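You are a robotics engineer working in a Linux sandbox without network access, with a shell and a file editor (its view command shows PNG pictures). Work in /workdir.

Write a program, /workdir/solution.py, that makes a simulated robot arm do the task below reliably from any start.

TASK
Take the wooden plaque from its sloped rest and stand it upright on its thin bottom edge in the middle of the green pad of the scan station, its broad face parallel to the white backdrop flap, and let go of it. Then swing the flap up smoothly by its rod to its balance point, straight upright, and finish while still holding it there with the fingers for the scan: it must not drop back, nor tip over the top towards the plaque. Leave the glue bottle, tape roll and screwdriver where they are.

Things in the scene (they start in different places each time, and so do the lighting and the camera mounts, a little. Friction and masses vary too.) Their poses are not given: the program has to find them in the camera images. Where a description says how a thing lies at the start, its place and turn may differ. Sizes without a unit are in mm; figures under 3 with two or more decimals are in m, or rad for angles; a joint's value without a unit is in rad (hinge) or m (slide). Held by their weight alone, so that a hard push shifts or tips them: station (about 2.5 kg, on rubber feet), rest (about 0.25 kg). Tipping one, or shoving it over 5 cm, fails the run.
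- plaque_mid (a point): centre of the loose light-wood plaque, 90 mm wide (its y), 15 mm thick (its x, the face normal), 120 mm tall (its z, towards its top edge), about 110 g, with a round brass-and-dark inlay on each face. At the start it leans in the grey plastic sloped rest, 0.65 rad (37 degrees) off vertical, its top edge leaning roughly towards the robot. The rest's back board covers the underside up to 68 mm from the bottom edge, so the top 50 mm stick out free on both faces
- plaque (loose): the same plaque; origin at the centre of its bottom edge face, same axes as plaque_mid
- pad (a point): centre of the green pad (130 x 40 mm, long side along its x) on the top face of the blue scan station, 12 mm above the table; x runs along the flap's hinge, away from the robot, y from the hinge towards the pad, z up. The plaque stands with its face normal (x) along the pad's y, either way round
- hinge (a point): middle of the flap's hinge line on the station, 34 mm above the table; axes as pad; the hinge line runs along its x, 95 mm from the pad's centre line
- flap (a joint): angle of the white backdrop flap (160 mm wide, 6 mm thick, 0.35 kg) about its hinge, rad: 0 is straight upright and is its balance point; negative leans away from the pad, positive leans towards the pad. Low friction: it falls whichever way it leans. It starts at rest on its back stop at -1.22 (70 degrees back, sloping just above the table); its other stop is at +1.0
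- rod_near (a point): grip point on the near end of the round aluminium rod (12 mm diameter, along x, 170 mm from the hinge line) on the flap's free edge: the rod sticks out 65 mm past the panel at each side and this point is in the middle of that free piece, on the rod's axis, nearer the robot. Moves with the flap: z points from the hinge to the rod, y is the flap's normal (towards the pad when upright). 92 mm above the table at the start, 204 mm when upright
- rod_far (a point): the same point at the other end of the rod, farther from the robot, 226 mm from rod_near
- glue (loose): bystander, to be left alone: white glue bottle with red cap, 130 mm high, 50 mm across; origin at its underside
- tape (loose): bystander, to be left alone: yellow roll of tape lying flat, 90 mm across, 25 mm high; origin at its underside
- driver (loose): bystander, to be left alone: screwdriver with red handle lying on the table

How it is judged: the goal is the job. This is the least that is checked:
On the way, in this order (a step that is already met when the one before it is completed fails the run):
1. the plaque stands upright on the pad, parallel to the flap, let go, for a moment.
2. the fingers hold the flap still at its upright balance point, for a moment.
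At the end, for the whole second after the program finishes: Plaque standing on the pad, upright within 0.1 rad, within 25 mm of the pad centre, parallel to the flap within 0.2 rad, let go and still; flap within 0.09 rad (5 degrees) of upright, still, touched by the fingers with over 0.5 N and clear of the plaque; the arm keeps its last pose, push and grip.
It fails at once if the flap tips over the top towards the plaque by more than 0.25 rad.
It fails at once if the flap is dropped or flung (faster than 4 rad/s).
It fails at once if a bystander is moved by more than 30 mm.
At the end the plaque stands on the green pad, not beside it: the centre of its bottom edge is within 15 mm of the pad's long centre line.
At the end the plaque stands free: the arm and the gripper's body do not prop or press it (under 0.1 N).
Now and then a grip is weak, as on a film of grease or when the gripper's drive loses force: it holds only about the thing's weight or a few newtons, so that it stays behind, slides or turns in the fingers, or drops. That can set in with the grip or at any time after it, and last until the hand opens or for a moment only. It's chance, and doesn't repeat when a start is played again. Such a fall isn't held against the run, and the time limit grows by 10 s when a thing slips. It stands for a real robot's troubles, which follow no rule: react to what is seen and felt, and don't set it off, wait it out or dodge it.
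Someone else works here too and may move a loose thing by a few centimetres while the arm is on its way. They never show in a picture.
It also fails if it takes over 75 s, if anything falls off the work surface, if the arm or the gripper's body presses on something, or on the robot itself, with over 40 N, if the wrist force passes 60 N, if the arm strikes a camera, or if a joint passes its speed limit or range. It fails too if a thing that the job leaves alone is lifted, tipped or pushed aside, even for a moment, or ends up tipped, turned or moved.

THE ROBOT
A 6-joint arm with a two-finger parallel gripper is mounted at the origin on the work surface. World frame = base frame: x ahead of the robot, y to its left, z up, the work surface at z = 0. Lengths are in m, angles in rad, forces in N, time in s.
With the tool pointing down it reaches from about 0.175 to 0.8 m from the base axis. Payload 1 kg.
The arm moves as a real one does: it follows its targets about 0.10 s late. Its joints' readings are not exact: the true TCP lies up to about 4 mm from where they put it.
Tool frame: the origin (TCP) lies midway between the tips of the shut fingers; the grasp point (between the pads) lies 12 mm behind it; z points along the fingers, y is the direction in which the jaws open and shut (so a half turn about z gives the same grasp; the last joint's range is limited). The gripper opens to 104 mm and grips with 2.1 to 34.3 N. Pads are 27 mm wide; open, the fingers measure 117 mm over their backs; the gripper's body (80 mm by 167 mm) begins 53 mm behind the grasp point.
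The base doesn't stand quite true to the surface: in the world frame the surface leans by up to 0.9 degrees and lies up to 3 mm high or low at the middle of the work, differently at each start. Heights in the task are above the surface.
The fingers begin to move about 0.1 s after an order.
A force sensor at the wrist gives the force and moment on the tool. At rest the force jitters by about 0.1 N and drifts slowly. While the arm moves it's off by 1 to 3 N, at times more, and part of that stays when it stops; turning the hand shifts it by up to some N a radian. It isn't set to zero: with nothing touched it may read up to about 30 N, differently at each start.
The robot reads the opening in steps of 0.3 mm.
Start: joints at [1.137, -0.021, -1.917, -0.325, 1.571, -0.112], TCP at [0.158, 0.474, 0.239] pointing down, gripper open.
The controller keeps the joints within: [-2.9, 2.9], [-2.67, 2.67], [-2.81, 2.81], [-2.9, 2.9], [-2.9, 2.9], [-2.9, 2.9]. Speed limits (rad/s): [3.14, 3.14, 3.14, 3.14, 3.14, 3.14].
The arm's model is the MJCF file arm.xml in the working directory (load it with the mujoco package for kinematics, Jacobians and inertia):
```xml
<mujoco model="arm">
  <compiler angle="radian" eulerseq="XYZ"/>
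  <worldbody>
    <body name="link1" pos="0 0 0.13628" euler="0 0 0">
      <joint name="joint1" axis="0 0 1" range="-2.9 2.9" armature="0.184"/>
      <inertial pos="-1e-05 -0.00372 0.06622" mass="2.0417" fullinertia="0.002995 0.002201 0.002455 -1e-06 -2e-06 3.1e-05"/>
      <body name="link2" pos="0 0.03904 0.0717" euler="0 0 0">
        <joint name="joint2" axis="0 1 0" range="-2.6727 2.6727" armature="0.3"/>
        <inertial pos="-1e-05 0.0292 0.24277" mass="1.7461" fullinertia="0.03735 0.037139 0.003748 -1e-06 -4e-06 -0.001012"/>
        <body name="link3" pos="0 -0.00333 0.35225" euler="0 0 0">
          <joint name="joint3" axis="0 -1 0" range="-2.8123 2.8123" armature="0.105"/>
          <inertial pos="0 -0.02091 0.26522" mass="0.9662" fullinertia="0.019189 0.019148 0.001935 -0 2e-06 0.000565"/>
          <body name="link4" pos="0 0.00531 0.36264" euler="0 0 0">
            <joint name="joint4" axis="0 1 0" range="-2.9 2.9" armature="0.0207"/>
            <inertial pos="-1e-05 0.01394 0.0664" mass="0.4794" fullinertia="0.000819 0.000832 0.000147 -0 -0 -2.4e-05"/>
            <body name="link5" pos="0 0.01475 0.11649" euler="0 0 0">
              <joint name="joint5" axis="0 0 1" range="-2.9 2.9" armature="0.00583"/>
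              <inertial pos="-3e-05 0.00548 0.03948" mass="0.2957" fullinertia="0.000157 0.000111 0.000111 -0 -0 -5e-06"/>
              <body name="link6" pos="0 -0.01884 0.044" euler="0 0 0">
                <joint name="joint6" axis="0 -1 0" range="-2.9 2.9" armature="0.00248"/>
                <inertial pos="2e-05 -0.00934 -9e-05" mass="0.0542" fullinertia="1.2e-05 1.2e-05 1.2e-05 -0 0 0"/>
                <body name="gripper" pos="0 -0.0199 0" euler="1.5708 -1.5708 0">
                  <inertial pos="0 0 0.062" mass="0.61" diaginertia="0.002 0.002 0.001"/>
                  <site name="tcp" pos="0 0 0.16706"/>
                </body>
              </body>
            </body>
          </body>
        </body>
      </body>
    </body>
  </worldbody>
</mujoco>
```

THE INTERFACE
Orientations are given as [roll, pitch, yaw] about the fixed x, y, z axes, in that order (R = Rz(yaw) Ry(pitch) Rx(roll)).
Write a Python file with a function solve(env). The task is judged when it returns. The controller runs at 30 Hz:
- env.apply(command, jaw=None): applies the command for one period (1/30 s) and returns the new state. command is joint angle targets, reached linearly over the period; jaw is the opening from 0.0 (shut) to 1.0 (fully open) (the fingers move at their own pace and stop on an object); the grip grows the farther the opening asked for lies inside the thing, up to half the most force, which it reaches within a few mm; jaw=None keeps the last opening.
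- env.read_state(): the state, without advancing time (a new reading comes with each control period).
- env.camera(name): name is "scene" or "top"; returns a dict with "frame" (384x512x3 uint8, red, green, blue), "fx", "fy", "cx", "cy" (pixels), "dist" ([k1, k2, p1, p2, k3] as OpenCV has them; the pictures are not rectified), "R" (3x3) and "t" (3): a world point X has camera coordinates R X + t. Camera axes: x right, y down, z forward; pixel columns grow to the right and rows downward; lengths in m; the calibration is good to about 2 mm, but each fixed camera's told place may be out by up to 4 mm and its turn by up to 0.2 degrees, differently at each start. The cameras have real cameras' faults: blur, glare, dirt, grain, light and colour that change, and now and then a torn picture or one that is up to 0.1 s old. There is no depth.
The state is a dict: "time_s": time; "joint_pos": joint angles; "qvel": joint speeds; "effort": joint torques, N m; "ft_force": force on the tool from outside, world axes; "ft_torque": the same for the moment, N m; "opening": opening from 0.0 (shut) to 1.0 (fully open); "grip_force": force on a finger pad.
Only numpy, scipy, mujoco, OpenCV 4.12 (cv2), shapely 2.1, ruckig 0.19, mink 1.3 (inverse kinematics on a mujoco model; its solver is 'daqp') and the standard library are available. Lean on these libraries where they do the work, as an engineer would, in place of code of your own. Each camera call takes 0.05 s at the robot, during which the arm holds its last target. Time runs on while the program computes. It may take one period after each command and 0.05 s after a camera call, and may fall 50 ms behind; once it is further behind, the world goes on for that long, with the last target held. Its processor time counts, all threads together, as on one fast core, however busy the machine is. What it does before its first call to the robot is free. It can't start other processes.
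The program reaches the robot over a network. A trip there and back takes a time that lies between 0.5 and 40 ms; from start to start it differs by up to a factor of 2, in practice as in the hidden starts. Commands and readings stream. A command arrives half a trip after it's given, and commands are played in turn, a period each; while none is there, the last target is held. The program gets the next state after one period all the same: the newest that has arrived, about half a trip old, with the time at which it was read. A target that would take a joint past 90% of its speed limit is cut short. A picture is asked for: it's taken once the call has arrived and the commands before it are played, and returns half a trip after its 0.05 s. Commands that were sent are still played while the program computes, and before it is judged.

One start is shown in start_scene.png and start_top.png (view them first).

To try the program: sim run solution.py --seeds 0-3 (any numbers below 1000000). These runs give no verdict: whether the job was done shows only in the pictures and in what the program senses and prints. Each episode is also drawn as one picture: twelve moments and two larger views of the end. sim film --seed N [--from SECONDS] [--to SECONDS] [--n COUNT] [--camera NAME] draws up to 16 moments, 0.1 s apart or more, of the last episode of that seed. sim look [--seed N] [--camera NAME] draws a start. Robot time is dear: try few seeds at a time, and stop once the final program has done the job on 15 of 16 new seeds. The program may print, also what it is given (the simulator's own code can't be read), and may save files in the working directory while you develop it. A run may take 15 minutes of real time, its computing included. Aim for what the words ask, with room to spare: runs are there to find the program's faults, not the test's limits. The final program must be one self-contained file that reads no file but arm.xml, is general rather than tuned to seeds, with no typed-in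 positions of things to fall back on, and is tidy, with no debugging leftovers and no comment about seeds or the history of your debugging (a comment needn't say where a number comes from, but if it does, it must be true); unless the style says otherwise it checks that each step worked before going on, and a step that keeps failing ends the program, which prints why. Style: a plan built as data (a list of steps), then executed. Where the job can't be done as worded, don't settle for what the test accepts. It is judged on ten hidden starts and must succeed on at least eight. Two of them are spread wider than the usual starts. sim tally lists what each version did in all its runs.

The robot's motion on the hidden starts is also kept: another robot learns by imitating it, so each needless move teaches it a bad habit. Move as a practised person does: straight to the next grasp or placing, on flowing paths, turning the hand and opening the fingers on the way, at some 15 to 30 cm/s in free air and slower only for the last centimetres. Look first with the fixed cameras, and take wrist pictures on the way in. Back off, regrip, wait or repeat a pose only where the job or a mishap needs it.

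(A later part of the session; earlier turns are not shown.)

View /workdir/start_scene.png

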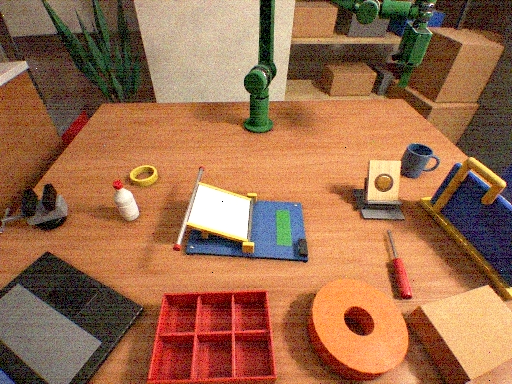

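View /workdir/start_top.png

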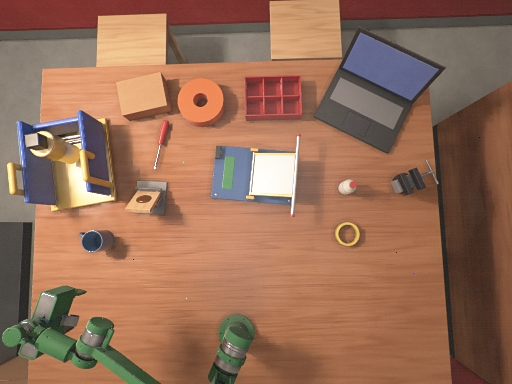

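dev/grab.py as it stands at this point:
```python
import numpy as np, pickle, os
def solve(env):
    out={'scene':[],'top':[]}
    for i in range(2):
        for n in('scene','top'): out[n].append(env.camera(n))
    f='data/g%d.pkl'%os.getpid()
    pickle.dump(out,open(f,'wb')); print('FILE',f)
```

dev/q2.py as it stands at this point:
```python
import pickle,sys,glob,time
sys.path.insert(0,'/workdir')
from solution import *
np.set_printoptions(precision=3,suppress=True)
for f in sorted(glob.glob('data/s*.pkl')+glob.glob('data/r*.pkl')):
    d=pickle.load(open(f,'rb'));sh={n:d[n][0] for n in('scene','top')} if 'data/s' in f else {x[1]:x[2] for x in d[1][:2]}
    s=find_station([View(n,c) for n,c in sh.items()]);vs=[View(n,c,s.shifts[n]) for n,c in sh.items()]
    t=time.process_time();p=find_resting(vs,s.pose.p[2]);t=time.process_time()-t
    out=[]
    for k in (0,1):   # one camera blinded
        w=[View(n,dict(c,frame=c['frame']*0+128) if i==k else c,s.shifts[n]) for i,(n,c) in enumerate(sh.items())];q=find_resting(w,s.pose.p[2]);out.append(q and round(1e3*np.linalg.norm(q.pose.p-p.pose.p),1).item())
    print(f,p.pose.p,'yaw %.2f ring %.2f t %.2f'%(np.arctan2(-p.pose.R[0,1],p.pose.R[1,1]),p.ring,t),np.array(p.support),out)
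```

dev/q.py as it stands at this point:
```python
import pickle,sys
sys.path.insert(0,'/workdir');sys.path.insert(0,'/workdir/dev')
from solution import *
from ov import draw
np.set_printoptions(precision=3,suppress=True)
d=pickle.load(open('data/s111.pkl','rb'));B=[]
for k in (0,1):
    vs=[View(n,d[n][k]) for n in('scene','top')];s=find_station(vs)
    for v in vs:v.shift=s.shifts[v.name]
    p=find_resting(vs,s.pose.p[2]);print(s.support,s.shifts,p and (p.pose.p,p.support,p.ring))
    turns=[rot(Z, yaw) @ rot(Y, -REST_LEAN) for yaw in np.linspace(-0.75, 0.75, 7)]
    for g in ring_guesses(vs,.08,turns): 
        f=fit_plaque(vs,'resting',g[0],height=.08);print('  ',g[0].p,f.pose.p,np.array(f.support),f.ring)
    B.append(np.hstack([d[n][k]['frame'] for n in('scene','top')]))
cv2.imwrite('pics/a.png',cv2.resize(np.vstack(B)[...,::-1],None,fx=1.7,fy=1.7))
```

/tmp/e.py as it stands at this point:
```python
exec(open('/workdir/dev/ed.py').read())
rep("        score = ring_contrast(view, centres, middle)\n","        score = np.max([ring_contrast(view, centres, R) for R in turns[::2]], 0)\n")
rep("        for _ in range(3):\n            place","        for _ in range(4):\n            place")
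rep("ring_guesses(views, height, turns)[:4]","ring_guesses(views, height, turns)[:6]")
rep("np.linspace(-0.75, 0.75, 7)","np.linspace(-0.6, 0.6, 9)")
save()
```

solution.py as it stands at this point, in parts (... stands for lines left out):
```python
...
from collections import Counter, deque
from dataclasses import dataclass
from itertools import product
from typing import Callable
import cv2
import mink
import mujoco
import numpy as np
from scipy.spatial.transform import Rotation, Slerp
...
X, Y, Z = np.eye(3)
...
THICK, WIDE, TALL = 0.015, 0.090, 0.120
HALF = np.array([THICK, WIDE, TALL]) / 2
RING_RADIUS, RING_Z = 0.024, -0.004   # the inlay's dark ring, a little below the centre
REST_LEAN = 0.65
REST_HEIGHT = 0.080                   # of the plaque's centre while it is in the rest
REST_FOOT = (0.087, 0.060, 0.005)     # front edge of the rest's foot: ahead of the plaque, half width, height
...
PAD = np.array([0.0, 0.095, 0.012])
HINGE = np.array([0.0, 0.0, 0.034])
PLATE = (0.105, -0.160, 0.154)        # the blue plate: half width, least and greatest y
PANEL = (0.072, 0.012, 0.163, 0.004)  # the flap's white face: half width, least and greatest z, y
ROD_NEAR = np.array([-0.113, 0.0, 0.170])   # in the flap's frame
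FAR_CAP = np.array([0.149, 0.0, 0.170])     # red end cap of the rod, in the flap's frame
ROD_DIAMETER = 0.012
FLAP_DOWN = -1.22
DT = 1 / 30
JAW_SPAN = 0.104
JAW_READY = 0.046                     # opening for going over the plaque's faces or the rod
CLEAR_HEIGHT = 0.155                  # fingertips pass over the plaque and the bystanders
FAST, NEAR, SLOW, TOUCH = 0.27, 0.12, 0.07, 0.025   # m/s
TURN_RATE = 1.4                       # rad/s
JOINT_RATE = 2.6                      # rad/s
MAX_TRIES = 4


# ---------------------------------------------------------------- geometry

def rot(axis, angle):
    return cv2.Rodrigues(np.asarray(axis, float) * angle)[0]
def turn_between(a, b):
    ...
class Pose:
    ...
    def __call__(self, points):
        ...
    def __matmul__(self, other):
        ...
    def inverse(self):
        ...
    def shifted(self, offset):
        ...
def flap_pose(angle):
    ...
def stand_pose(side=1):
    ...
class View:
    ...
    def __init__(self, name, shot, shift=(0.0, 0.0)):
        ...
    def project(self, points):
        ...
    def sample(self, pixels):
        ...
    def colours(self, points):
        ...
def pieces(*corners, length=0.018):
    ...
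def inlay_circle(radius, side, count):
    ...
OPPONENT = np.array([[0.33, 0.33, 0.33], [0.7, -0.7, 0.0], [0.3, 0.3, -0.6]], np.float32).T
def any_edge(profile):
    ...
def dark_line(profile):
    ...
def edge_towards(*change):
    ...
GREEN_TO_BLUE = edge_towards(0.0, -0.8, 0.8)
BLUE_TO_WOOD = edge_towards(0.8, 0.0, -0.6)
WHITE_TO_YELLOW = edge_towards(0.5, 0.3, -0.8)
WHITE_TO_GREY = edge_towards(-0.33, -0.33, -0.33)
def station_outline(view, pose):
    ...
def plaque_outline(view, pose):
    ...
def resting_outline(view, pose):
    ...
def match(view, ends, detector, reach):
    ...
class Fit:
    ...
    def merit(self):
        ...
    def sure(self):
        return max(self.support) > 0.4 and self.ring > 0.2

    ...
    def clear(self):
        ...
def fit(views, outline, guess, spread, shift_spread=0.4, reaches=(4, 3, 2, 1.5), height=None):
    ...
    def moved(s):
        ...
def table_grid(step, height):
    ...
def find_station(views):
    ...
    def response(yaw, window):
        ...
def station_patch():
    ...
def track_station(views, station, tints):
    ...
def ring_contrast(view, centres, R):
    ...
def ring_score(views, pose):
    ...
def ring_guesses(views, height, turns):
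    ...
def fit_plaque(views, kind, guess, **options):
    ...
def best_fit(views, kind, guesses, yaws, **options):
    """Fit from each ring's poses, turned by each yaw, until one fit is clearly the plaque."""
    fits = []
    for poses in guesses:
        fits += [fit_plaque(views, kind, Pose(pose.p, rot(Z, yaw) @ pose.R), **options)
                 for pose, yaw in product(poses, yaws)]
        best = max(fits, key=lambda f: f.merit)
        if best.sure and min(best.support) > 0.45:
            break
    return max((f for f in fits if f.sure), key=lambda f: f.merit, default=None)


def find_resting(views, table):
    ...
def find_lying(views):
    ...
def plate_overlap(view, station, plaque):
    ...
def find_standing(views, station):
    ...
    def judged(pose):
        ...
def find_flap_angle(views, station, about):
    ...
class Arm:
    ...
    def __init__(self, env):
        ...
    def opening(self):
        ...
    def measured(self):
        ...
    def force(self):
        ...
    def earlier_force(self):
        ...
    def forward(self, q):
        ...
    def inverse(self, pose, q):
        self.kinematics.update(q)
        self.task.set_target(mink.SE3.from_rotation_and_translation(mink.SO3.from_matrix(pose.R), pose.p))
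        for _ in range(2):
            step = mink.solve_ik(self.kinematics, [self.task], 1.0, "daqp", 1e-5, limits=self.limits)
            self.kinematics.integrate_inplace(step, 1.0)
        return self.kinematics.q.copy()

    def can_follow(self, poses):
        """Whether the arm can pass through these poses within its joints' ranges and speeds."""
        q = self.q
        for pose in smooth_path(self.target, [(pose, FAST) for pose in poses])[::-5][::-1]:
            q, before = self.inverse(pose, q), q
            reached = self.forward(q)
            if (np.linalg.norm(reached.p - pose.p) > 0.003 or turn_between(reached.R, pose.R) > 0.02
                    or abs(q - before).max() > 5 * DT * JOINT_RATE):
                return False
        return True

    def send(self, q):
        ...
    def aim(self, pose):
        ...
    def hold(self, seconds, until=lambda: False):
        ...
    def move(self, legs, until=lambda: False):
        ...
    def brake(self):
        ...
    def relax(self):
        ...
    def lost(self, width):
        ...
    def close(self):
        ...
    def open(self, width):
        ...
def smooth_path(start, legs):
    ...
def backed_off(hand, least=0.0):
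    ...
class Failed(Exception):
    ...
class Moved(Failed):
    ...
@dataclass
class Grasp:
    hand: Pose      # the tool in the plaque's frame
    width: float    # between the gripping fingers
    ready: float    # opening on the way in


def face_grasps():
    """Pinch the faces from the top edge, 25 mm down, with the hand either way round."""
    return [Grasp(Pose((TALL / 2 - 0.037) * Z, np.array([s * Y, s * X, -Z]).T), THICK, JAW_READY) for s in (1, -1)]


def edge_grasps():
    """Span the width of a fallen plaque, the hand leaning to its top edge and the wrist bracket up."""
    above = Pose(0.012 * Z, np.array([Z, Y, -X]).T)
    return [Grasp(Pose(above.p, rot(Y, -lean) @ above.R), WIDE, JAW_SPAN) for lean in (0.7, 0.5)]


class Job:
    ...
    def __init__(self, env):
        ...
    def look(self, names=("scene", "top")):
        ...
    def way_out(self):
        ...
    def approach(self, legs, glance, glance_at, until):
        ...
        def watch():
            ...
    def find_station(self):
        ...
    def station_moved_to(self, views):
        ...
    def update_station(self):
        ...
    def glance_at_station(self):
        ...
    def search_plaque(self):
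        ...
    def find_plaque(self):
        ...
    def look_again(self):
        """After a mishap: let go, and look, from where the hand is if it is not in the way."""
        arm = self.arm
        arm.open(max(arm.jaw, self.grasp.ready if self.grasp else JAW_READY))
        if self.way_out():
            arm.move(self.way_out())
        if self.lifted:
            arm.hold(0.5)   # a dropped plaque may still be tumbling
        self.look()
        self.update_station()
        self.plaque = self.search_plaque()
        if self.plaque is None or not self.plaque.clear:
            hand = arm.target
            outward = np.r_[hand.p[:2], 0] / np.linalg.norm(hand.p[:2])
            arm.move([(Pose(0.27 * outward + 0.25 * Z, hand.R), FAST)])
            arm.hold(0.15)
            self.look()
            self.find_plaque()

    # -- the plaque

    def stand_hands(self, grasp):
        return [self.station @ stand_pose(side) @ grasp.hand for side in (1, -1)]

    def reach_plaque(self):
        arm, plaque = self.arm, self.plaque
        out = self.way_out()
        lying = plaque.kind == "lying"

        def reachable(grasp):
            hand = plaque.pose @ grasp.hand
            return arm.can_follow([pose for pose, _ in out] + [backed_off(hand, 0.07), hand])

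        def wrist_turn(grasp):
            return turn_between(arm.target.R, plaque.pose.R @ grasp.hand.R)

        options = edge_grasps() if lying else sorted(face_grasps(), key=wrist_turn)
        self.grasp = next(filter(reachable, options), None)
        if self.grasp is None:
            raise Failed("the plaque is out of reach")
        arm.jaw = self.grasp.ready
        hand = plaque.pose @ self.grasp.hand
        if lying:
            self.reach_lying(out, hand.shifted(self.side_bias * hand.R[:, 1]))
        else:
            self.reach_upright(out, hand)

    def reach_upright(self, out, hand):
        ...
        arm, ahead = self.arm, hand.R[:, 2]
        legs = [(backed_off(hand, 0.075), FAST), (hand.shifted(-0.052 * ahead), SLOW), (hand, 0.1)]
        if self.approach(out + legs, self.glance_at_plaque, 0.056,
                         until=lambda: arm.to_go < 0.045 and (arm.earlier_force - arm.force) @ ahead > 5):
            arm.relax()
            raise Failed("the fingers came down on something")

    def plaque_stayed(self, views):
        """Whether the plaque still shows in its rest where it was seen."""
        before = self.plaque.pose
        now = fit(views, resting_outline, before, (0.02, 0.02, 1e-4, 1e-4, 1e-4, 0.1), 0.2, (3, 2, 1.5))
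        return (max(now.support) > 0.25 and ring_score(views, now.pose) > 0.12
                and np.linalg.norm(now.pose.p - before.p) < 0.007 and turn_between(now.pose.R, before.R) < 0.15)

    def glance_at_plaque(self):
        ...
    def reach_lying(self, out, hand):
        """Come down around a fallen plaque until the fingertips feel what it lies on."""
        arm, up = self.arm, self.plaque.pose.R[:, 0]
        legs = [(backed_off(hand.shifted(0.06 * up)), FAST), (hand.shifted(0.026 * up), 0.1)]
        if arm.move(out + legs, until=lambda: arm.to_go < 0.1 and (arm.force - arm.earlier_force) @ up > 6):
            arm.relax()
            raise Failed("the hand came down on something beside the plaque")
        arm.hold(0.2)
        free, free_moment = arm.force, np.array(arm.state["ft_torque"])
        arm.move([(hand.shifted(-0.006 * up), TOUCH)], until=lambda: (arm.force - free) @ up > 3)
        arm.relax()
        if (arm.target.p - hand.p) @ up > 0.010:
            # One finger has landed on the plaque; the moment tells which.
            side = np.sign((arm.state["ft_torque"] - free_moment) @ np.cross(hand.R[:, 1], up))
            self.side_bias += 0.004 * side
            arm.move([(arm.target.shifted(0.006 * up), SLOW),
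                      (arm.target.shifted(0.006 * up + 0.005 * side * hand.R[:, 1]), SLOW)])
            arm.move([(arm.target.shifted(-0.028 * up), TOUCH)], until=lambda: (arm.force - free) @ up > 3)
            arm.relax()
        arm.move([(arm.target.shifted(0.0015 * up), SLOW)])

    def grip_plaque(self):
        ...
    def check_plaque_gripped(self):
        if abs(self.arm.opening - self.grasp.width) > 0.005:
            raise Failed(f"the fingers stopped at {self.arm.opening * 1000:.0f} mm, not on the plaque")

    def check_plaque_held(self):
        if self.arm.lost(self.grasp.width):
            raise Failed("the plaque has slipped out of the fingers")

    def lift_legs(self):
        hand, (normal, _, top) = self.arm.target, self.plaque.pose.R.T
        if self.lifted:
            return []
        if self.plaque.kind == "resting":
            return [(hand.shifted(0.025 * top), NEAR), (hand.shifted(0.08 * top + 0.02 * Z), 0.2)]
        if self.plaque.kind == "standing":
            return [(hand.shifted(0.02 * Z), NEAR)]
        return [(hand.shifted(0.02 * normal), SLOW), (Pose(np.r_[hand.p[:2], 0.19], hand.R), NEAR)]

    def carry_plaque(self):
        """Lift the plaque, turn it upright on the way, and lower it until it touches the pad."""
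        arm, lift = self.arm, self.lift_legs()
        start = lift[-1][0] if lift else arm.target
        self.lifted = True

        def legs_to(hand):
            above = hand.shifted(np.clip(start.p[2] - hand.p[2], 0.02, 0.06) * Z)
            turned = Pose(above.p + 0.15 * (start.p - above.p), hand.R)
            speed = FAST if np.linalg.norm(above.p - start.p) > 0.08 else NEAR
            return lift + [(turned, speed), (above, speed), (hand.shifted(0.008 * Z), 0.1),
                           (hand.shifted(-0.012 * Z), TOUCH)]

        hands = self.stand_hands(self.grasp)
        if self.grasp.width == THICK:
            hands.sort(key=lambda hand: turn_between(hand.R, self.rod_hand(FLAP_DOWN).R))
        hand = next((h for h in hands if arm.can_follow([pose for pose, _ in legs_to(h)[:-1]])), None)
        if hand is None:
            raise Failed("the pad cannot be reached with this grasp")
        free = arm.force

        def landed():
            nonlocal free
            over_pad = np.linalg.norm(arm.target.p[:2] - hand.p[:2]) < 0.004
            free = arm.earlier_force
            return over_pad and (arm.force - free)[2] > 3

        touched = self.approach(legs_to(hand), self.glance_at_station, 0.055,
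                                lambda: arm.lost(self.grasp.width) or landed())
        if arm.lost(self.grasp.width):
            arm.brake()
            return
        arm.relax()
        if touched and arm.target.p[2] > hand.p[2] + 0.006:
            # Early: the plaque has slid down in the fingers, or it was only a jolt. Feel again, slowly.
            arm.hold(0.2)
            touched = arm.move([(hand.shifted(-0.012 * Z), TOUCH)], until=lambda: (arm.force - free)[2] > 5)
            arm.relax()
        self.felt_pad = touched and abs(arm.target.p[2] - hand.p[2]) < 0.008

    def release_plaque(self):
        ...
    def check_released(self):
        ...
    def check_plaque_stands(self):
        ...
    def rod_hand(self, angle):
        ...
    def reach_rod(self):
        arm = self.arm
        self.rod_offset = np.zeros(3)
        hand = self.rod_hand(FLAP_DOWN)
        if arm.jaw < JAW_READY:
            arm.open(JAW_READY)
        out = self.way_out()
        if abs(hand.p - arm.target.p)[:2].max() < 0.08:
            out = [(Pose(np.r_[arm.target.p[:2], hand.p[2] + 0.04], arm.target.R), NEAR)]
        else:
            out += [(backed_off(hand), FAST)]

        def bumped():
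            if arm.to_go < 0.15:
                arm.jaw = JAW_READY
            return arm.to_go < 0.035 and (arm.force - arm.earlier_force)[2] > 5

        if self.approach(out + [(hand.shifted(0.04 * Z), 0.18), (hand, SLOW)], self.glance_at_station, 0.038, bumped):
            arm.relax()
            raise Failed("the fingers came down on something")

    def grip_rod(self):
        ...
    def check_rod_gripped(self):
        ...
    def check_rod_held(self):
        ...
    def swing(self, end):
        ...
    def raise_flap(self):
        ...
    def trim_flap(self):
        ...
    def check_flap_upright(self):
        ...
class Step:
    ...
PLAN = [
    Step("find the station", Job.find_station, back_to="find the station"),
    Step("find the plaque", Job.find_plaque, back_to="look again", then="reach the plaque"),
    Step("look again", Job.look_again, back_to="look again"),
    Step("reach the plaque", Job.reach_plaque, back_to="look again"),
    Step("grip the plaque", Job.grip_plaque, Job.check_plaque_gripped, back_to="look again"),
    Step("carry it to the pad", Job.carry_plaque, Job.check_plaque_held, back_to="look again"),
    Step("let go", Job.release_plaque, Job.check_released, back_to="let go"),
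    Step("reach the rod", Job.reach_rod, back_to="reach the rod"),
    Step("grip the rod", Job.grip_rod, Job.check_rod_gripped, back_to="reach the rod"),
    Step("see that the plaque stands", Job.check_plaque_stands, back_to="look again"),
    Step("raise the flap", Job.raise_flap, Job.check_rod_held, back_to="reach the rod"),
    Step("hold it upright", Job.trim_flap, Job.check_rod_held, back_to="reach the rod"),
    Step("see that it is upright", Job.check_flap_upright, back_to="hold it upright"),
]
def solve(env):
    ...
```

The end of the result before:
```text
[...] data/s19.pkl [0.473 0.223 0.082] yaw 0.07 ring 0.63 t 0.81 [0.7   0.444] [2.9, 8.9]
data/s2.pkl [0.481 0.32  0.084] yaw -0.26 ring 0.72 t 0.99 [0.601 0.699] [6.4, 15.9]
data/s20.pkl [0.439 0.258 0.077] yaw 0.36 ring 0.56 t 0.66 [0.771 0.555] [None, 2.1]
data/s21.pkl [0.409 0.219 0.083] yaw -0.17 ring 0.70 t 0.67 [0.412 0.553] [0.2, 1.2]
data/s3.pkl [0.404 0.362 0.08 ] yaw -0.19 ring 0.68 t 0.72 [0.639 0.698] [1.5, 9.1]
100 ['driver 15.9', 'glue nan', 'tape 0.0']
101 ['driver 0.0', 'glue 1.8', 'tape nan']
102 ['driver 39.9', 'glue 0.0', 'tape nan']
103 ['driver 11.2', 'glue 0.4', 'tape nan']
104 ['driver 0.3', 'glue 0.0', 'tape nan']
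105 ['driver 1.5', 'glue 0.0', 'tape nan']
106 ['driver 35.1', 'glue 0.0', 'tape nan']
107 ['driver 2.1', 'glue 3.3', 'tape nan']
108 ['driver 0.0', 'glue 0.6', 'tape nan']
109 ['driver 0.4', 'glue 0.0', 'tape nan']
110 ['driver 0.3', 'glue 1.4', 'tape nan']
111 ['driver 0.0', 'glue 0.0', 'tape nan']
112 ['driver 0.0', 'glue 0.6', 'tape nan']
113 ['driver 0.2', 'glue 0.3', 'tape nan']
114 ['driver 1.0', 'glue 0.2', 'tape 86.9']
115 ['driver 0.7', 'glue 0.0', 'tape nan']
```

```bash
cd /workdir; export OMP_NUM_THREADS=1 OPENBLAS_NUM_THREADS=1; sed -i 's/return max(self.support) > 0.4 and self.ring > 0.2/return max(self.support) > 0.4 and self.ring > 0.1/' solution.py; python dev/q2.py | awk '{print $1,$(NF-1),$NF}' | xargs; python - <<'E'
import cv2,glob,numpy as np,pickle,sys
from solution import *
n=0
for f in sorted(glob.glob('data/s*.pkl')):
    d=pickle.load(open(f,'rb'));vs=[View(k,d[k][0]) for k in('scene','top')];l=find_lying(vs)
    if l: print('lying on a resting scene',f,l.pose.p,l.merit)
for s in range(100,116):
    im=cv2.imread(glob.glob(f'pics/part_*_{s}.png')[0]).astype(np.float32);a,b=im[:,:600],im[:,600:]
    red=lambda x:cv2.GaussianBlur((x[...,2]-x[...,1])/(x.sum(2)+1),(0,0),1)
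    A,B=red(a),red(b);sub=cv2.blur(A,(5,15))[130:215,165:240];y,x=np.unravel_index(sub.argmax(),sub.shape);y+=130;x+=165
    T=A[y-22:y+55,x-14:x+14];R=cv2.matchTemplate(cv2.resize(B[y-26:y+59,x-18:x+18],None,fx=5,fy=5),cv2.resize(T,None,fx=5,fy=5),cv2.TM_CCOEFF_NORMED)
    _,m,_,p=cv2.minMaxLoc(R);print(s,'driver shift mm %.1f (match %.2f)'%(np.hypot(p[0]-20,p[1]-20)/5*3.3,m))
E
```

```text
data/r11990.pkl [3.8, 8.6] data/r14086.pkl [1.7, 10.2] data/r2070.pkl [1.5, 8.8] data/r3294.pkl [1.2, 5.5] data/r4830.pkl [5.2, 9.8] data/r692.pkl [3.5, 10.7] data/r7727.pkl [1.2, 5.5] data/r9047.pkl [3.5, 8.4] data/r9048.pkl [1.5, 5.3] data/s0.pkl [5.8, 11.0] data/s1.pkl [2.2, 6.5] data/s10.pkl [4.3, 9.5] data/s11.pkl [0.7, 8.4] data/s111.pkl [0.1, 2.0] data/s12.pkl [2.1, 2.9] data/s13.pkl [2.5, 11.2] data/s14.pkl [0.3, 1.1] data/s15.pkl [4.0, 7.8] data/s16.pkl [0.4, 2.5] data/s17.pkl [4.3, 13.2] data/s18.pkl [0.6, 3.0] data/s19.pkl [2.9, 8.9] data/s2.pkl [6.4, 15.9] data/s20.pkl [3.1, 2.1] data/s21.pkl [0.2, 1.2] data/s3.pkl [1.5, 9.1]
100 driver shift mm 0.0 (match 1.00)
101 driver shift mm 0.0 (match 1.00)
102 driver shift mm 0.0 (match 1.00)
103 driver shift mm 0.0 (match 0.99)
104 driver shift mm 0.0 (match 1.00)
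105 driver shift mm 0.0 (match 1.00)
106 driver shift mm 0.0 (match 0.99)
107 driver shift mm 0.0 (match 1.00)
108 driver shift mm 0.0 (match 1.00)
109 driver shift mm 0.0 (match 0.99)
110 driver shift mm 0.0 (match 1.00)
111 driver shift mm 0.0 (match 1.00)
112 driver shift mm 0.0 (match 1.00)
113 driver shift mm 0.0 (match 1.00)
114 driver shift mm 0.0 (match 1.00)
115 driver shift mm 0.0 (match 1.00)
```

```bash
cd /workdir; sim run solution.py --seeds 111 | grep -v drawn; sim tally | tail -1; sim run solution.py --seeds 200-207 | grep -v -e drawn -e printed; sim tally | tail -1
```

```text
seed 111: ran (13.97 s, 0.38 s of it while the program computed)
  peaks (forces smoothed over 0.04 s; joint_speed as a share of its limit): {'wrist_N': 7.15, 'joint_speed': 0.43}
  printed:
    Done: the plaque stands on the pad and the flap is held upright.
1 run
version 7, solution.py as it stands: 1 runs, on seeds 111; peak wrist force 7 N, highest fall 0 mm, largest shift of a thing to be left alone 0 mm
seed 200: ran (14.09 s, 0.66 s of it while the program computed)
  peaks (forces smoothed over 0.04 s; joint_speed as a share of its limit): {'wrist_N': 10.3, 'joint_speed': 0.38}
    Done: the plaque stands on the pad and the flap is held upright.
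seed 201: ran (13.97 s, 0.51 s of it while the program computed)
  peaks (forces smoothed over 0.04 s; joint_speed as a share of its limit): {'wrist_N': 7.27, 'joint_speed': 0.52}
    Done: the plaque stands on the pad and the flap is held upright.
seed 202: ran (6.51 s, 4.7 s of it while the program computed)
  peaks (forces smoothed over 0.04 s; joint_speed as a share of its limit): {'wrist_N': 0.13, 'joint_speed': 0.01}
    'reach the plaque': the plaque is out of reach. Going on from 'look again'.
    'reach the plaque': the plaque is out of reach. Going on from 'look again'.
    'reach the plaque': the plaque is out of reach. Going on from 'look again'.
    Giving up at 'reach the plaque': the plaque is out of reach.
seed 203: ran (14.42 s, 0.43 s of it while the program computed)
  peaks (forces smoothed over 0.04 s; joint_speed as a share of its limit): {'wrist_N': 8.72, 'joint_speed': 0.42}; upsets: ['station was moved 23 mm at 5.5 s']
    'carry it to the pad': the station has been moved. Going on from 'carry it to the pad'.
    Done: the plaque stands on the pad and the flap is held upright.
seed 204: ran (14.53 s, 1.07 s of it while the program computed)
  peaks (forces smoothed over 0.04 s; joint_speed as a share of its limit): {'wrist_N': 9.31, 'joint_speed': 0.53}
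    Done: the plaque stands on the pad and the flap is held upright.
seed 205: ran (14.47 s, 0.59 s of it while the program computed)
  peaks (forces smoothed over 0.04 s; joint_speed as a share of its limit): {'wrist_N': 7.85, 'joint_speed': 0.47}; upsets: ['station was moved 21 mm at 5.5 s']
    'carry it to the pad': the station has been moved. Going on from 'carry it to the pad'.
    Done: the plaque stands on the pad and the flap is held upright.
seed 206: ran (15.14 s, 1.02 s of it while the program computed)
  peaks (forces smoothed over 0.04 s; joint_speed as a share of its limit): {'wrist_N': 9.89, 'joint_speed': 0.55}; upsets: ['station was moved 22 mm at 6.4 s']
    'carry it to the pad': the station has been moved. Going on from 'carry it to the pad'.
    Done: the plaque stands on the pad and the flap is held upright.
seed 207: ran (18.83 s, 1.76 s of it while the program computed)
  peaks (forces smoothed over 0.04 s; joint_speed as a share of its limit): {'wrist_N': 7.66, 'joint_speed': 0.42}; upsets: ['station was moved 16 mm at 9.6 s']
    'carry it to the pad': the plaque has slipped out of the fingers. Going on from 'look again'.
    'carry it to the pad': the station has been moved. Going on from 'carry it to the pad'.
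    Done: the plaque stands on the pad and the flap is held upright.
8 run
version 7, solution.py as it stands: 9 runs, on seeds 111,200-207; peak wrist force 10 N, highest fall 0 mm, largest shift of a thing to be left alone 4 mm
```

```bash
cd /workdir; export OMP_NUM_THREADS=1 OPENBLAS_NUM_THREADS=1; sim run dev/grab.py --seeds 202,204 | awk '/^seed/{s=$2;sub(":","",s)} /FILE/{system("mv "$2" data/s"s".pkl")}'; sed -i "s#data/s111.pkl#data/s202.pkl#; s/-0.75, 0.75, 7/-0.6,0.6,9/" dev/q.py; python dev/q.py
```

View /workdir/pics/a.png

```text
[np.float64(0.7111502873007365), np.float64(0.7409570424386863)] {'scene': array([0.069, 0.628]), 'top': array([ 0.205, -0.069])} (array([0.392, 0.173, 0.079]), [np.float64(0.7121111072616213), np.float64(0.6821744605482202)], np.float32(0.63245475))
   [0.391 0.171 0.078] [0.392 0.172 0.079] [0.696 0.682] 0.6302025
   [0.39  0.175 0.076] [0.392 0.172 0.079] [0.695 0.681] 0.6299679
   [0.402 0.514 0.08 ] [0.411 0.509 0.083] [0.28  0.147] 0.14506596
   [ 0.354 -0.442  0.08 ] [ 0.353 -0.442  0.08 ] [0.075 0.339] 0.078305244
   [0.154 0.618 0.08 ] [0.157 0.617 0.081] [0.057 0.248] 0.044795513
   [ 0.45  -0.406  0.08 ] [ 0.446 -0.409  0.078] [0.125 0.147] 0.041792683
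   [ 0.574 -0.338  0.08 ] [ 0.573 -0.339  0.08 ] [0.085 0.219] 0.024710223
   [0.77  0.318 0.08 ] [0.767 0.324 0.081] [0.048 0.338] 0.0
[np.float64(0.7129529535581339), np.float64(0.7383038130111153)] {'scene': array([0.006, 0.601]), 'top': array([ 0.219, -0.101])} (array([0.392, 0.173, 0.078]), [np.float64(0.6874581367439864), np.float64(0.666227517972667)], np.float32(0.6559452))
   [0.391 0.171 0.078] [0.392 0.173 0.079] [0.677 0.666] 0.65523994
   [0.394 0.17  0.08 ] [0.392 0.173 0.079] [0.677 0.666] 0.65716195
   [0.406 0.514 0.08 ] [0.41  0.51  0.082] [0.27  0.158] 0.22410977
   [ 0.35  -0.442  0.08 ] [ 0.353 -0.442  0.08 ] [0.075 0.301] 0.09992069
   [ 0.782 -0.546  0.08 ] [ 0.784 -0.547  0.08 ] [0.067 0.157] 0.018526554
   [0.154 0.618 0.08 ] [0.158 0.619 0.081] [0.046 0.242] 0.0
   [0.422 0.442 0.08 ] [0.423 0.437 0.078] [0.092 0.08 ] 0.017723002
   [ 0.526 -0.414  0.08 ] [ 0.524 -0.418  0.081] [0.09  0.209] 0.02125115
```

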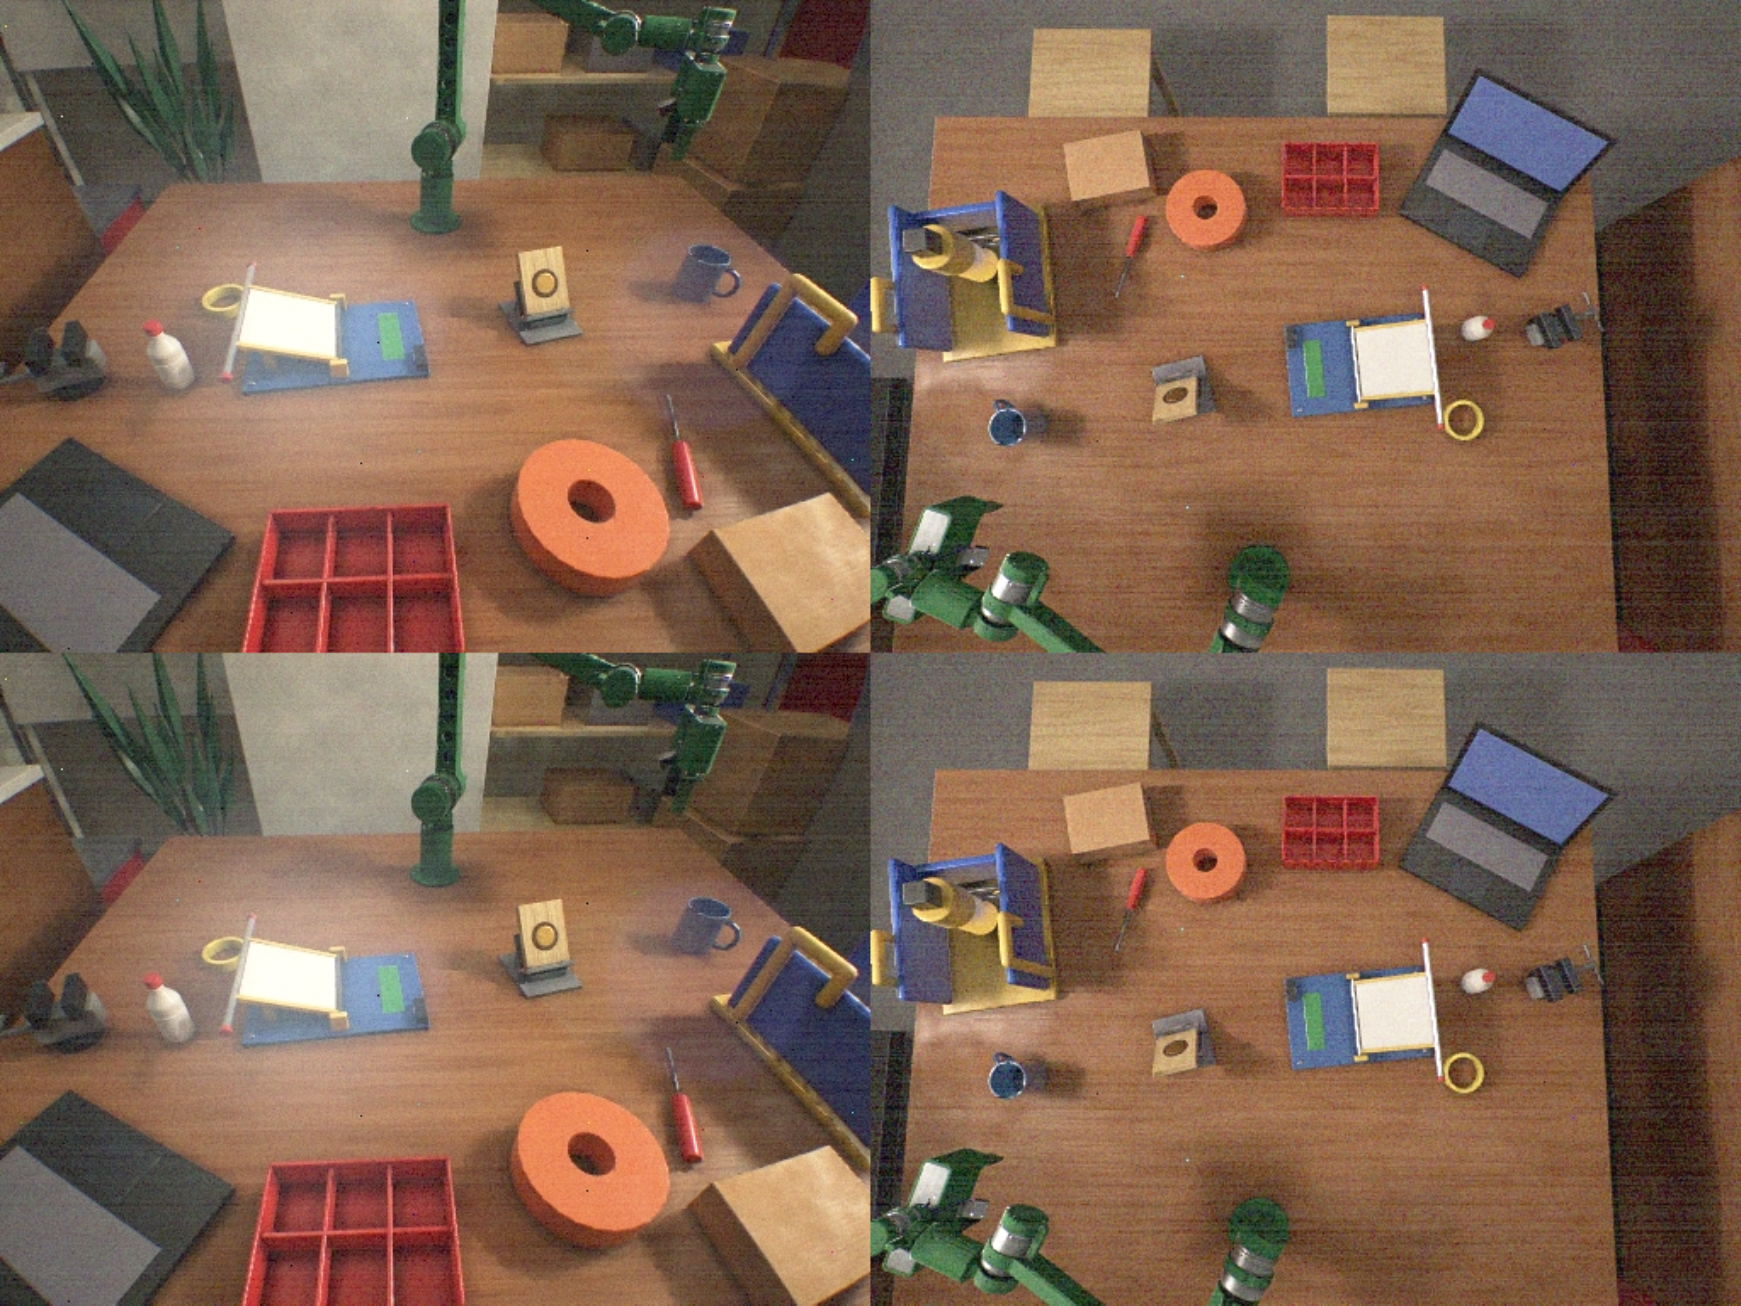

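```bash
cd /workdir; export OMP_NUM_THREADS=1 OPENBLAS_NUM_THREADS=1; cat > dev/reach.py <<'E'
import sys
sys.path.insert(0,'/workdir')
from solution import *
np.set_printoptions(precision=2,suppress=True,linewidth=200)
class E:
    def read_state(s): return dict(joint_pos=np.array([1.137,-0.021,-1.917,-0.325,1.571,-0.112]),opening=1.,ft_force=np.zeros(3))
a=Arm(E());a.limits=[]
def run(q,start,legs):
    Q=[]
    for p in smooth_path(start,legs): q=a.inverse(p,q);Q.append(q)
    return np.array(Q)
for r in (.36,.38,.40,.43,.46):
  for th,yaw in ((.42,.3),(.42,0),(.42,-.4),(.7,.3),(.7,-.3)):
    pl=Pose(np.array([r*np.cos(th),r*np.sin(th),.08]),rot(Z,yaw)@rot(Y,-REST_LEAN));h=pl@face_grasps()[0].hand;top=pl.R[:,2]
    pre=backed_off(h,.075)
    A=run(a.q,a.target,[(pre,FAST)]);B=run(A[-1],pre,[(h,.1)]);up=h.shifted(.08*top+.02*Z);C=run(B[-1],h,[(up,.2)])
    g=Pose(np.array([.48,-.1,.157]),rot(X,np.pi));D=run(C[-1],up,[(g,FAST)])
    print(r,th,yaw,'j3 min: way %.2f pre %.2f in %.2f grasp %.2f lift %.2f carry %.2f'%(A[:,2].min(),A[-1,2],B[:,2].min(),B[-1,2],C[:,2].min(),D[:,2].min()),'v %.1f'%(max(abs(np.diff(x,axis=0)).max() for x in (A,B,C,D))*30),B[0],B[-1])
E
python dev/reach.py
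```

```text
0.36 0.42 0.3 j3 min: way -3.02 pre -3.02 in -3.02 grasp -2.87 lift -2.99 carry -2.99 v 3.5 [ 0.23 -0.55 -3.02 -1.54  1.62 -1.63] [ 0.24  0.48 -2.87 -2.43  1.61 -1.62]
0.36 0.42 0 j3 min: way -2.95 pre -2.95 in -2.95 grasp -2.84 lift -2.93 carry -2.92 v 2.6 [ 0.52 -0.43 -2.95 -1.53  1.27 -1.14] [ 0.42  0.41 -2.84 -2.28  1.32 -1.23]
0.36 0.42 -0.4 j3 min: way -2.78 pre -2.78 in -2.80 grasp -2.77 lift -2.79 carry -2.74 v 1.8 [ 0.73 -0.42 -2.78 -1.1   0.99 -0.53] [ 0.59  0.17 -2.77 -1.77  1.04 -0.69]
0.36 0.7 0.3 j3 min: way -2.96 pre -2.96 in -2.96 grasp -2.84 lift -2.93 carry -2.93 v 2.6 [ 0.78 -0.43 -2.96 -1.55  1.29 -1.18] [ 0.69  0.42 -2.84 -2.3   1.34 -1.25]
0.36 0.7 -0.3 j3 min: way -2.68 pre -2.68 in -2.73 grasp -2.72 lift -2.72 carry -2.68 v 1.6 [ 1.05 -0.39 -2.68 -0.88  0.94 -0.27] [ 0.91  0.06 -2.72 -1.48  0.97 -0.45]
0.38 0.42 0.3 j3 min: way -2.96 pre -2.96 in -2.96 grasp -2.81 lift -2.94 carry -2.94 v 2.6 [ 0.25 -0.33 -2.96 -1.71  1.6  -1.61] [ 0.26  0.45 -2.81 -2.34  1.6  -1.61]
0.38 0.42 0 j3 min: way -2.90 pre -2.90 in -2.90 grasp -2.78 lift -2.88 carry -2.87 v 2.0 [ 0.51 -0.28 -2.9  -1.63  1.27 -1.15] [ 0.42  0.4  -2.78 -2.22  1.32 -1.23]
0.38 0.42 -0.4 j3 min: way -2.74 pre -2.74 in -2.74 grasp -2.72 lift -2.74 carry -2.70 v 1.6 [ 0.71 -0.31 -2.74 -1.18  1.   -0.56] [ 0.58  0.2  -2.72 -1.75  1.05 -0.7 ]
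0.38 0.7 0.3 j3 min: way -2.90 pre -2.90 in -2.90 grasp -2.79 lift -2.88 carry -2.88 v 2.1 [ 0.77 -0.28 -2.9  -1.64  1.29 -1.18] [ 0.69  0.4  -2.79 -2.23  1.34 -1.25]
0.38 0.7 -0.3 j3 min: way -2.64 pre -2.64 in -2.67 grasp -2.67 lift -2.67 carry -2.65 v 1.4 [ 1.03 -0.3  -2.64 -0.95  0.94 -0.3 ] [ 0.89  0.11 -2.67 -1.48  0.97 -0.46]
0.4 0.42 0.3 j3 min: way -2.90 pre -2.90 in -2.90 grasp -2.76 lift -2.89 carry -2.89 v 2.0 [ 0.26 -0.2  -2.9  -1.78  1.59 -1.6 ] [ 0.27  0.44 -2.76 -2.28  1.59 -1.6 ]
0.4 0.42 0 j3 min: way -2.84 pre -2.84 in -2.84 grasp -2.73 lift -2.83 carry -2.83 v 2.0 [ 0.5  -0.18 -2.84 -1.68  1.28 -1.16] [ 0.42  0.39 -2.73 -2.16  1.32 -1.23]
0.4 0.42 -0.4 j3 min: way -2.69 pre -2.69 in -2.69 grasp -2.66 lift -2.68 carry -2.66 v 1.4 [ 0.69 -0.22 -2.69 -1.23  1.   -0.58] [ 0.57  0.24 -2.66 -1.74  1.05 -0.72]
0.4 0.7 0.3 j3 min: way -2.85 pre -2.85 in -2.85 grasp -2.73 lift -2.83 carry -2.83 v 2.2 [ 0.77 -0.18 -2.85 -1.69  1.29 -1.19] [ 0.69  0.4  -2.73 -2.17  1.34 -1.25]
0.4 0.7 -0.3 j3 min: way -2.59 pre -2.59 in -2.62 grasp -2.61 lift -2.62 carry -2.61 v 1.3 [ 1.01 -0.22 -2.59 -1.    0.95 -0.32] [ 0.88  0.16 -2.61 -1.48  0.98 -0.48]
0.43 0.42 0.3 j3 min: way -2.82 pre -2.82 in -2.82 grasp -2.68 lift -2.81 carry -2.81 v 1.8 [ 0.28 -0.07 -2.82 -1.82  1.58 -1.58] [ 0.29  0.43 -2.68 -2.19  1.58 -1.58]
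0.43 0.42 0 j3 min: way -2.76 pre -2.76 in -2.76 grasp -2.65 lift -2.75 carry -2.75 v 1.9 [ 0.49 -0.07 -2.76 -1.71  1.28 -1.17] [ 0.42  0.4  -2.65 -2.09  1.32 -1.23]
0.43 0.42 -0.4 j3 min: way -2.61 pre -2.61 in -2.61 grasp -2.58 lift -2.60 carry -2.59 v 1.4 [ 0.67 -0.11 -2.61 -1.29  1.01 -0.61] [ 0.55  0.28 -2.58 -1.71  1.05 -0.73]
0.43 0.7 0.3 j3 min: way -2.77 pre -2.77 in -2.77 grasp -2.65 lift -2.75 carry -2.76 v 2.2 [ 0.76 -0.06 -2.77 -1.73  1.3  -1.19] [ 0.69  0.41 -2.65 -2.1   1.34 -1.25]
0.43 0.7 -0.3 j3 min: way -2.52 pre -2.52 in -2.54 grasp -2.53 lift -2.53 carry -2.56 v 1.2 [ 0.98 -0.11 -2.52 -1.05  0.95 -0.35] [ 0.87  0.22 -2.53 -1.47  0.98 -0.49]
0.46 0.42 0.3 j3 min: way -2.73 pre -2.73 in -2.73 grasp -2.59 lift -2.73 carry -2.73 v 1.7 [ 0.3   0.02 -2.73 -1.83  1.57 -1.57] [ 0.3   0.45 -2.59 -2.12  1.57 -1.57]
0.46 0.42 0 j3 min: way -2.68 pre -2.68 in -2.68 grasp -2.56 lift -2.67 carry -2.67 v 1.8 [ 0.49  0.02 -2.68 -1.72  1.28 -1.17] [ 0.42  0.43 -2.56 -2.02  1.32 -1.23]
0.46 0.42 -0.4 j3 min: way -2.53 pre -2.53 in -2.53 grasp -2.49 lift -2.52 carry -2.52 v 1.4 [ 0.65 -0.01 -2.53 -1.32  1.02 -0.63] [ 0.54  0.33 -2.49 -1.67  1.06 -0.74]
0.46 0.7 0.3 j3 min: way -2.68 pre -2.68 in -2.68 grasp -2.56 lift -2.67 carry -2.69 v 2.2 [ 0.75  0.02 -2.68 -1.73  1.3  -1.2 ] [ 0.69  0.43 -2.56 -2.03  1.34 -1.25]
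0.46 0.7 -0.3 j3 min: way -2.44 pre -2.44 in -2.45 grasp -2.44 lift -2.45 carry -2.50 v 1.3 [ 0.96 -0.01 -2.44 -1.08  0.96 -0.38] [ 0.85  0.28 -2.44 -1.45  0.98 -0.51]
```

```bash
cd /workdir; export OMP_NUM_THREADS=1 OPENBLAS_NUM_THREADS=1; cat > /tmp/e.py <<'E'
exec(open('/workdir/dev/ed.py').read())
rep("if best.sure and min(best.support) > 0.45:","if best.sure and best.merit > 1.8:")
between("def face_grasps","def edge_grasps",'''def face_grasps(plaque, hand):
    """Pinch the faces 25 mm below the top edge, best first: straight on and with the least turn of the
    hand, then slanted over a corner, which unfolds the elbow when the plaque is close to the base."""
    grasps = []
    for slant in (0.0, 0.35, 0.65, -0.35):
        pinch = Pose(np.array([0.0, 0.025 * slant, TALL / 2 - 0.025]), rot(X, -slant))
        ways = [pinch @ Pose(-0.012 * Z, np.array([s * Y, s * X, -Z]).T) for s in (1, -1)]
        ways.sort(key=lambda way: turn_between(hand.R, plaque.R @ way.R))
        grasps.append([Grasp(way, THICK, JAW_READY) for way in ways])
    return [grasp for same_way_round in zip(*grasps) for grasp in same_way_round]


''')
between("    def reach_plaque","    def plaque_stayed",'''    def entry_legs(self, hand):
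        """The way in to a grasp."""
        up, across, _ = self.plaque.pose.R.T
        if self.plaque.kind == "lying":
            return [(backed_off(hand.shifted(0.06 * up)), FAST), (hand.shifted(0.026 * up), 0.1)]
        # At the rest the hand takes up the last of its lean while the fingers go over the top edge.
        lean = LATE_LEAN if self.plaque.kind == "resting" else 0.0
        far, near = backed_off(hand, 0.075), hand.shifted(-0.052 * hand.R[:, 2])
        return [(Pose(far.p, rot(across, lean) @ hand.R), FAST),
                (Pose(near.p, rot(across, 0.7 * lean) @ hand.R), SLOW), (hand, 0.1)]

    def lift_legs(self, hand):
        """The way out from a grasp."""
        normal, across, top = self.plaque.pose.R.T
        if self.plaque.kind == "standing":
            return [(hand.shifted(0.02 * Z), NEAR)]
        if self.plaque.kind == "lying":
            return [(hand.shifted(0.02 * normal), SLOW), (Pose(np.r_[hand.p[:2], 0.19], hand.R), NEAR)]
        # Once past the rest's lip, start to right the plaque about its bottom edge, away from the back board.
        bottom, turn = self.plaque.pose(-TALL / 2 * Z), rot(across, LATE_LEAN)
        righted = Pose(bottom + turn @ (hand.p - bottom), turn @ hand.R)
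        return [(hand.shifted(0.025 * top), NEAR), (righted.shifted(0.075 * top + 0.02 * Z), 0.2)]

    def reach_plaque(self):
        arm, plaque = self.arm, self.plaque
        out = self.way_out()

        def reachable(grasp):
            hand = plaque.pose @ grasp.hand
            return arm.can_follow(out + self.entry_legs(hand) + [(hand, SLOW)] + self.lift_legs(hand))

        options = edge_grasps() if plaque.kind == "lying" else face_grasps(plaque.pose, arm.target)
        self.grasp = next(filter(reachable, options), None)
        if self.grasp is None:
            raise Failed("the plaque is out of reach")
        arm.jaw = self.grasp.ready
        hand = plaque.pose @ self.grasp.hand
        if plaque.kind == "lying":
            self.reach_lying(out, hand.shifted(self.side_bias * hand.R[:, 1]))
        else:
            self.reach_upright(out, hand)

    def reach_upright(self, out, hand):
        """Go over the top edge, with a last look just before in case the plaque has been moved."""
        arm, ahead = self.arm, hand.R[:, 2]
        if self.approach(out + self.entry_legs(hand), self.glance_at_plaque, 0.056,
                         until=lambda: arm.to_go < 0.045 and (arm.earlier_force - arm.force) @ ahead > 5):
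            arm.relax()
            raise Failed("the fingers came down on something")

''')
rep("""        legs = [(backed_off(hand.shifted(0.06 * up)), FAST), (hand.shifted(0.026 * up), 0.1)]
        if arm.move(out + legs, until=lambda: arm""","""        if arm.move(out + self.entry_legs(hand),
                    until=lambda: arm""")
between("    def lift_legs(self):","    def carry_plaque","")
rep("        arm, lift = self.arm, self.lift_legs()\n","        arm = self.arm\n        lift = [] if self.lifted else self.lift_legs(arm.target)\n")
rep("arm.can_follow([pose for pose, _ in legs_to(h)[:-1]])","arm.can_follow(legs_to(h)[:-1])")
rep("def can_follow(self, poses):","def can_follow(self, legs):")
rep("can pass through these poses within","can follow these legs within")
rep("smooth_path(self.target, [(pose, FAST) for pose in poses])[::-5][::-1]","smooth_path(self.target, legs)[::-4][::-1]")
rep("> 5 * DT * JOINT_RATE","> 4 * DT * JOINT_RATE")
rep("MAX_TRIES = 4","LATE_LEAN = 0.35                      # the part of the rest's lean that the hand has only close to it\nMAX_TRIES = 4")
save()
E
python /tmp/e.py; cat > dev/reach.py <<'E'
import sys
sys.path.insert(0,'/workdir')
from solution import *
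class E:
    def __init__(s): s.q=np.array([1.137,-0.021,-1.917,-0.325,1.571,-0.112]);s.Q=[s.q];s.o=1.
    def read_state(s): return dict(joint_pos=s.q,opening=s.o,ft_force=np.zeros(3),grip_force=17)
    def apply(s,q,jaw): s.q=q;s.Q.append(q);s.o=max(jaw,.14);return s.read_state()
Job.glance_at_plaque=Job.glance_at_station=lambda s:None
rng=np.random.default_rng(0);bad=0;R=[]
for i in range(150):
    e=E();j=Job(e);p=np.array([rng.uniform(.31,.6),rng.uniform(.13,.44),.08]);y=rng.uniform(-.55,.55)
    j.plaque=Fit(Pose(p,rot(Z,y)@rot(Y,-REST_LEAN)),[1,1],{},'resting')
    j.station=Pose(np.array([rng.uniform(.4,.67),rng.uniform(-.29,-.03),0]),rot(Z,rng.uniform(-.45,.45)))
    try:
        j.reach_plaque();j.arm.close();j.carry_plaque();j.release_plaque();j.reach_rod();j.rod_free_force=np.zeros(3);j.raise_flap()
        Q=np.array(e.Q);R.append((np.hypot(*p[:2]),j.grasp.hand.R[1,2],Q[:,2].min(),abs(np.diff(Q,axis=0)).max()*30,np.linalg.norm(j.arm.measured.p-j.arm.target.p),j.grasp.hand.R[1,0]))
    except Failed as f: print(p.round(2),'r %.2f yaw %.2f'%(np.hypot(*p[:2]),y),j.station.p.round(2),f)
R=np.array(R);print(len(R),R.min(0),R.max(0));print(R[abs(R[:,1])>.1].round(2))
E
python dev/reach.py
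```

```text
[0.46 0.16 0.08] r 0.49 yaw 0.53 [ 0.55 -0.29  0.  ] the pad cannot be reached with this grasp
[0.33 0.15 0.08] r 0.36 yaw 0.41 [ 0.57 -0.16  0.  ] the plaque is out of reach
[0.33 0.23 0.08] r 0.41 yaw 0.47 [ 0.53 -0.06  0.  ] the plaque is out of reach
[0.35 0.16 0.08] r 0.39 yaw 0.26 [ 0.63 -0.06  0.  ] the plaque is out of reach
146 [ 0.36220641 -0.60518641 -2.7171509   0.94527288  0.          0.7960838 ] [ 7.27526415e-01  3.42897807e-01 -1.91700000e+00  2.60000000e+00
  5.12539603e-16  1.00000000e+00]
[[ 0.44 -0.34 -2.52  2.34  0.    0.94]
 [ 0.49 -0.61 -2.44  2.59  0.    0.8 ]
 [ 0.42 -0.61 -2.51  2.6   0.    0.8 ]
 [ 0.36 -0.34 -2.7   2.19  0.    0.94]
 [ 0.48 -0.61 -2.42  2.31  0.    0.8 ]
 [ 0.5  -0.34 -2.45  2.6   0.    0.94]
 [ 0.38 -0.34 -2.72  2.6   0.    0.94]
 [ 0.4  -0.34 -2.59  2.13  0.    0.94]
 [ 0.45 -0.61 -2.48  2.1   0.    0.8 ]
 [ 0.38 -0.61 -2.64  1.82  0.    0.8 ]
 [ 0.46 -0.34 -2.48  2.24  0.    0.94]
 [ 0.43 -0.34 -2.53  2.23  0.    0.94]
 [ 0.41 -0.34 -2.58  2.14  0.    0.94]
 [ 0.5  -0.34 -2.43  2.57  0.    0.94]
 [ 0.43  0.34 -2.68  2.6   0.    0.94]
 [ 0.46 -0.61 -2.51  2.6   0.    0.8 ]]
```

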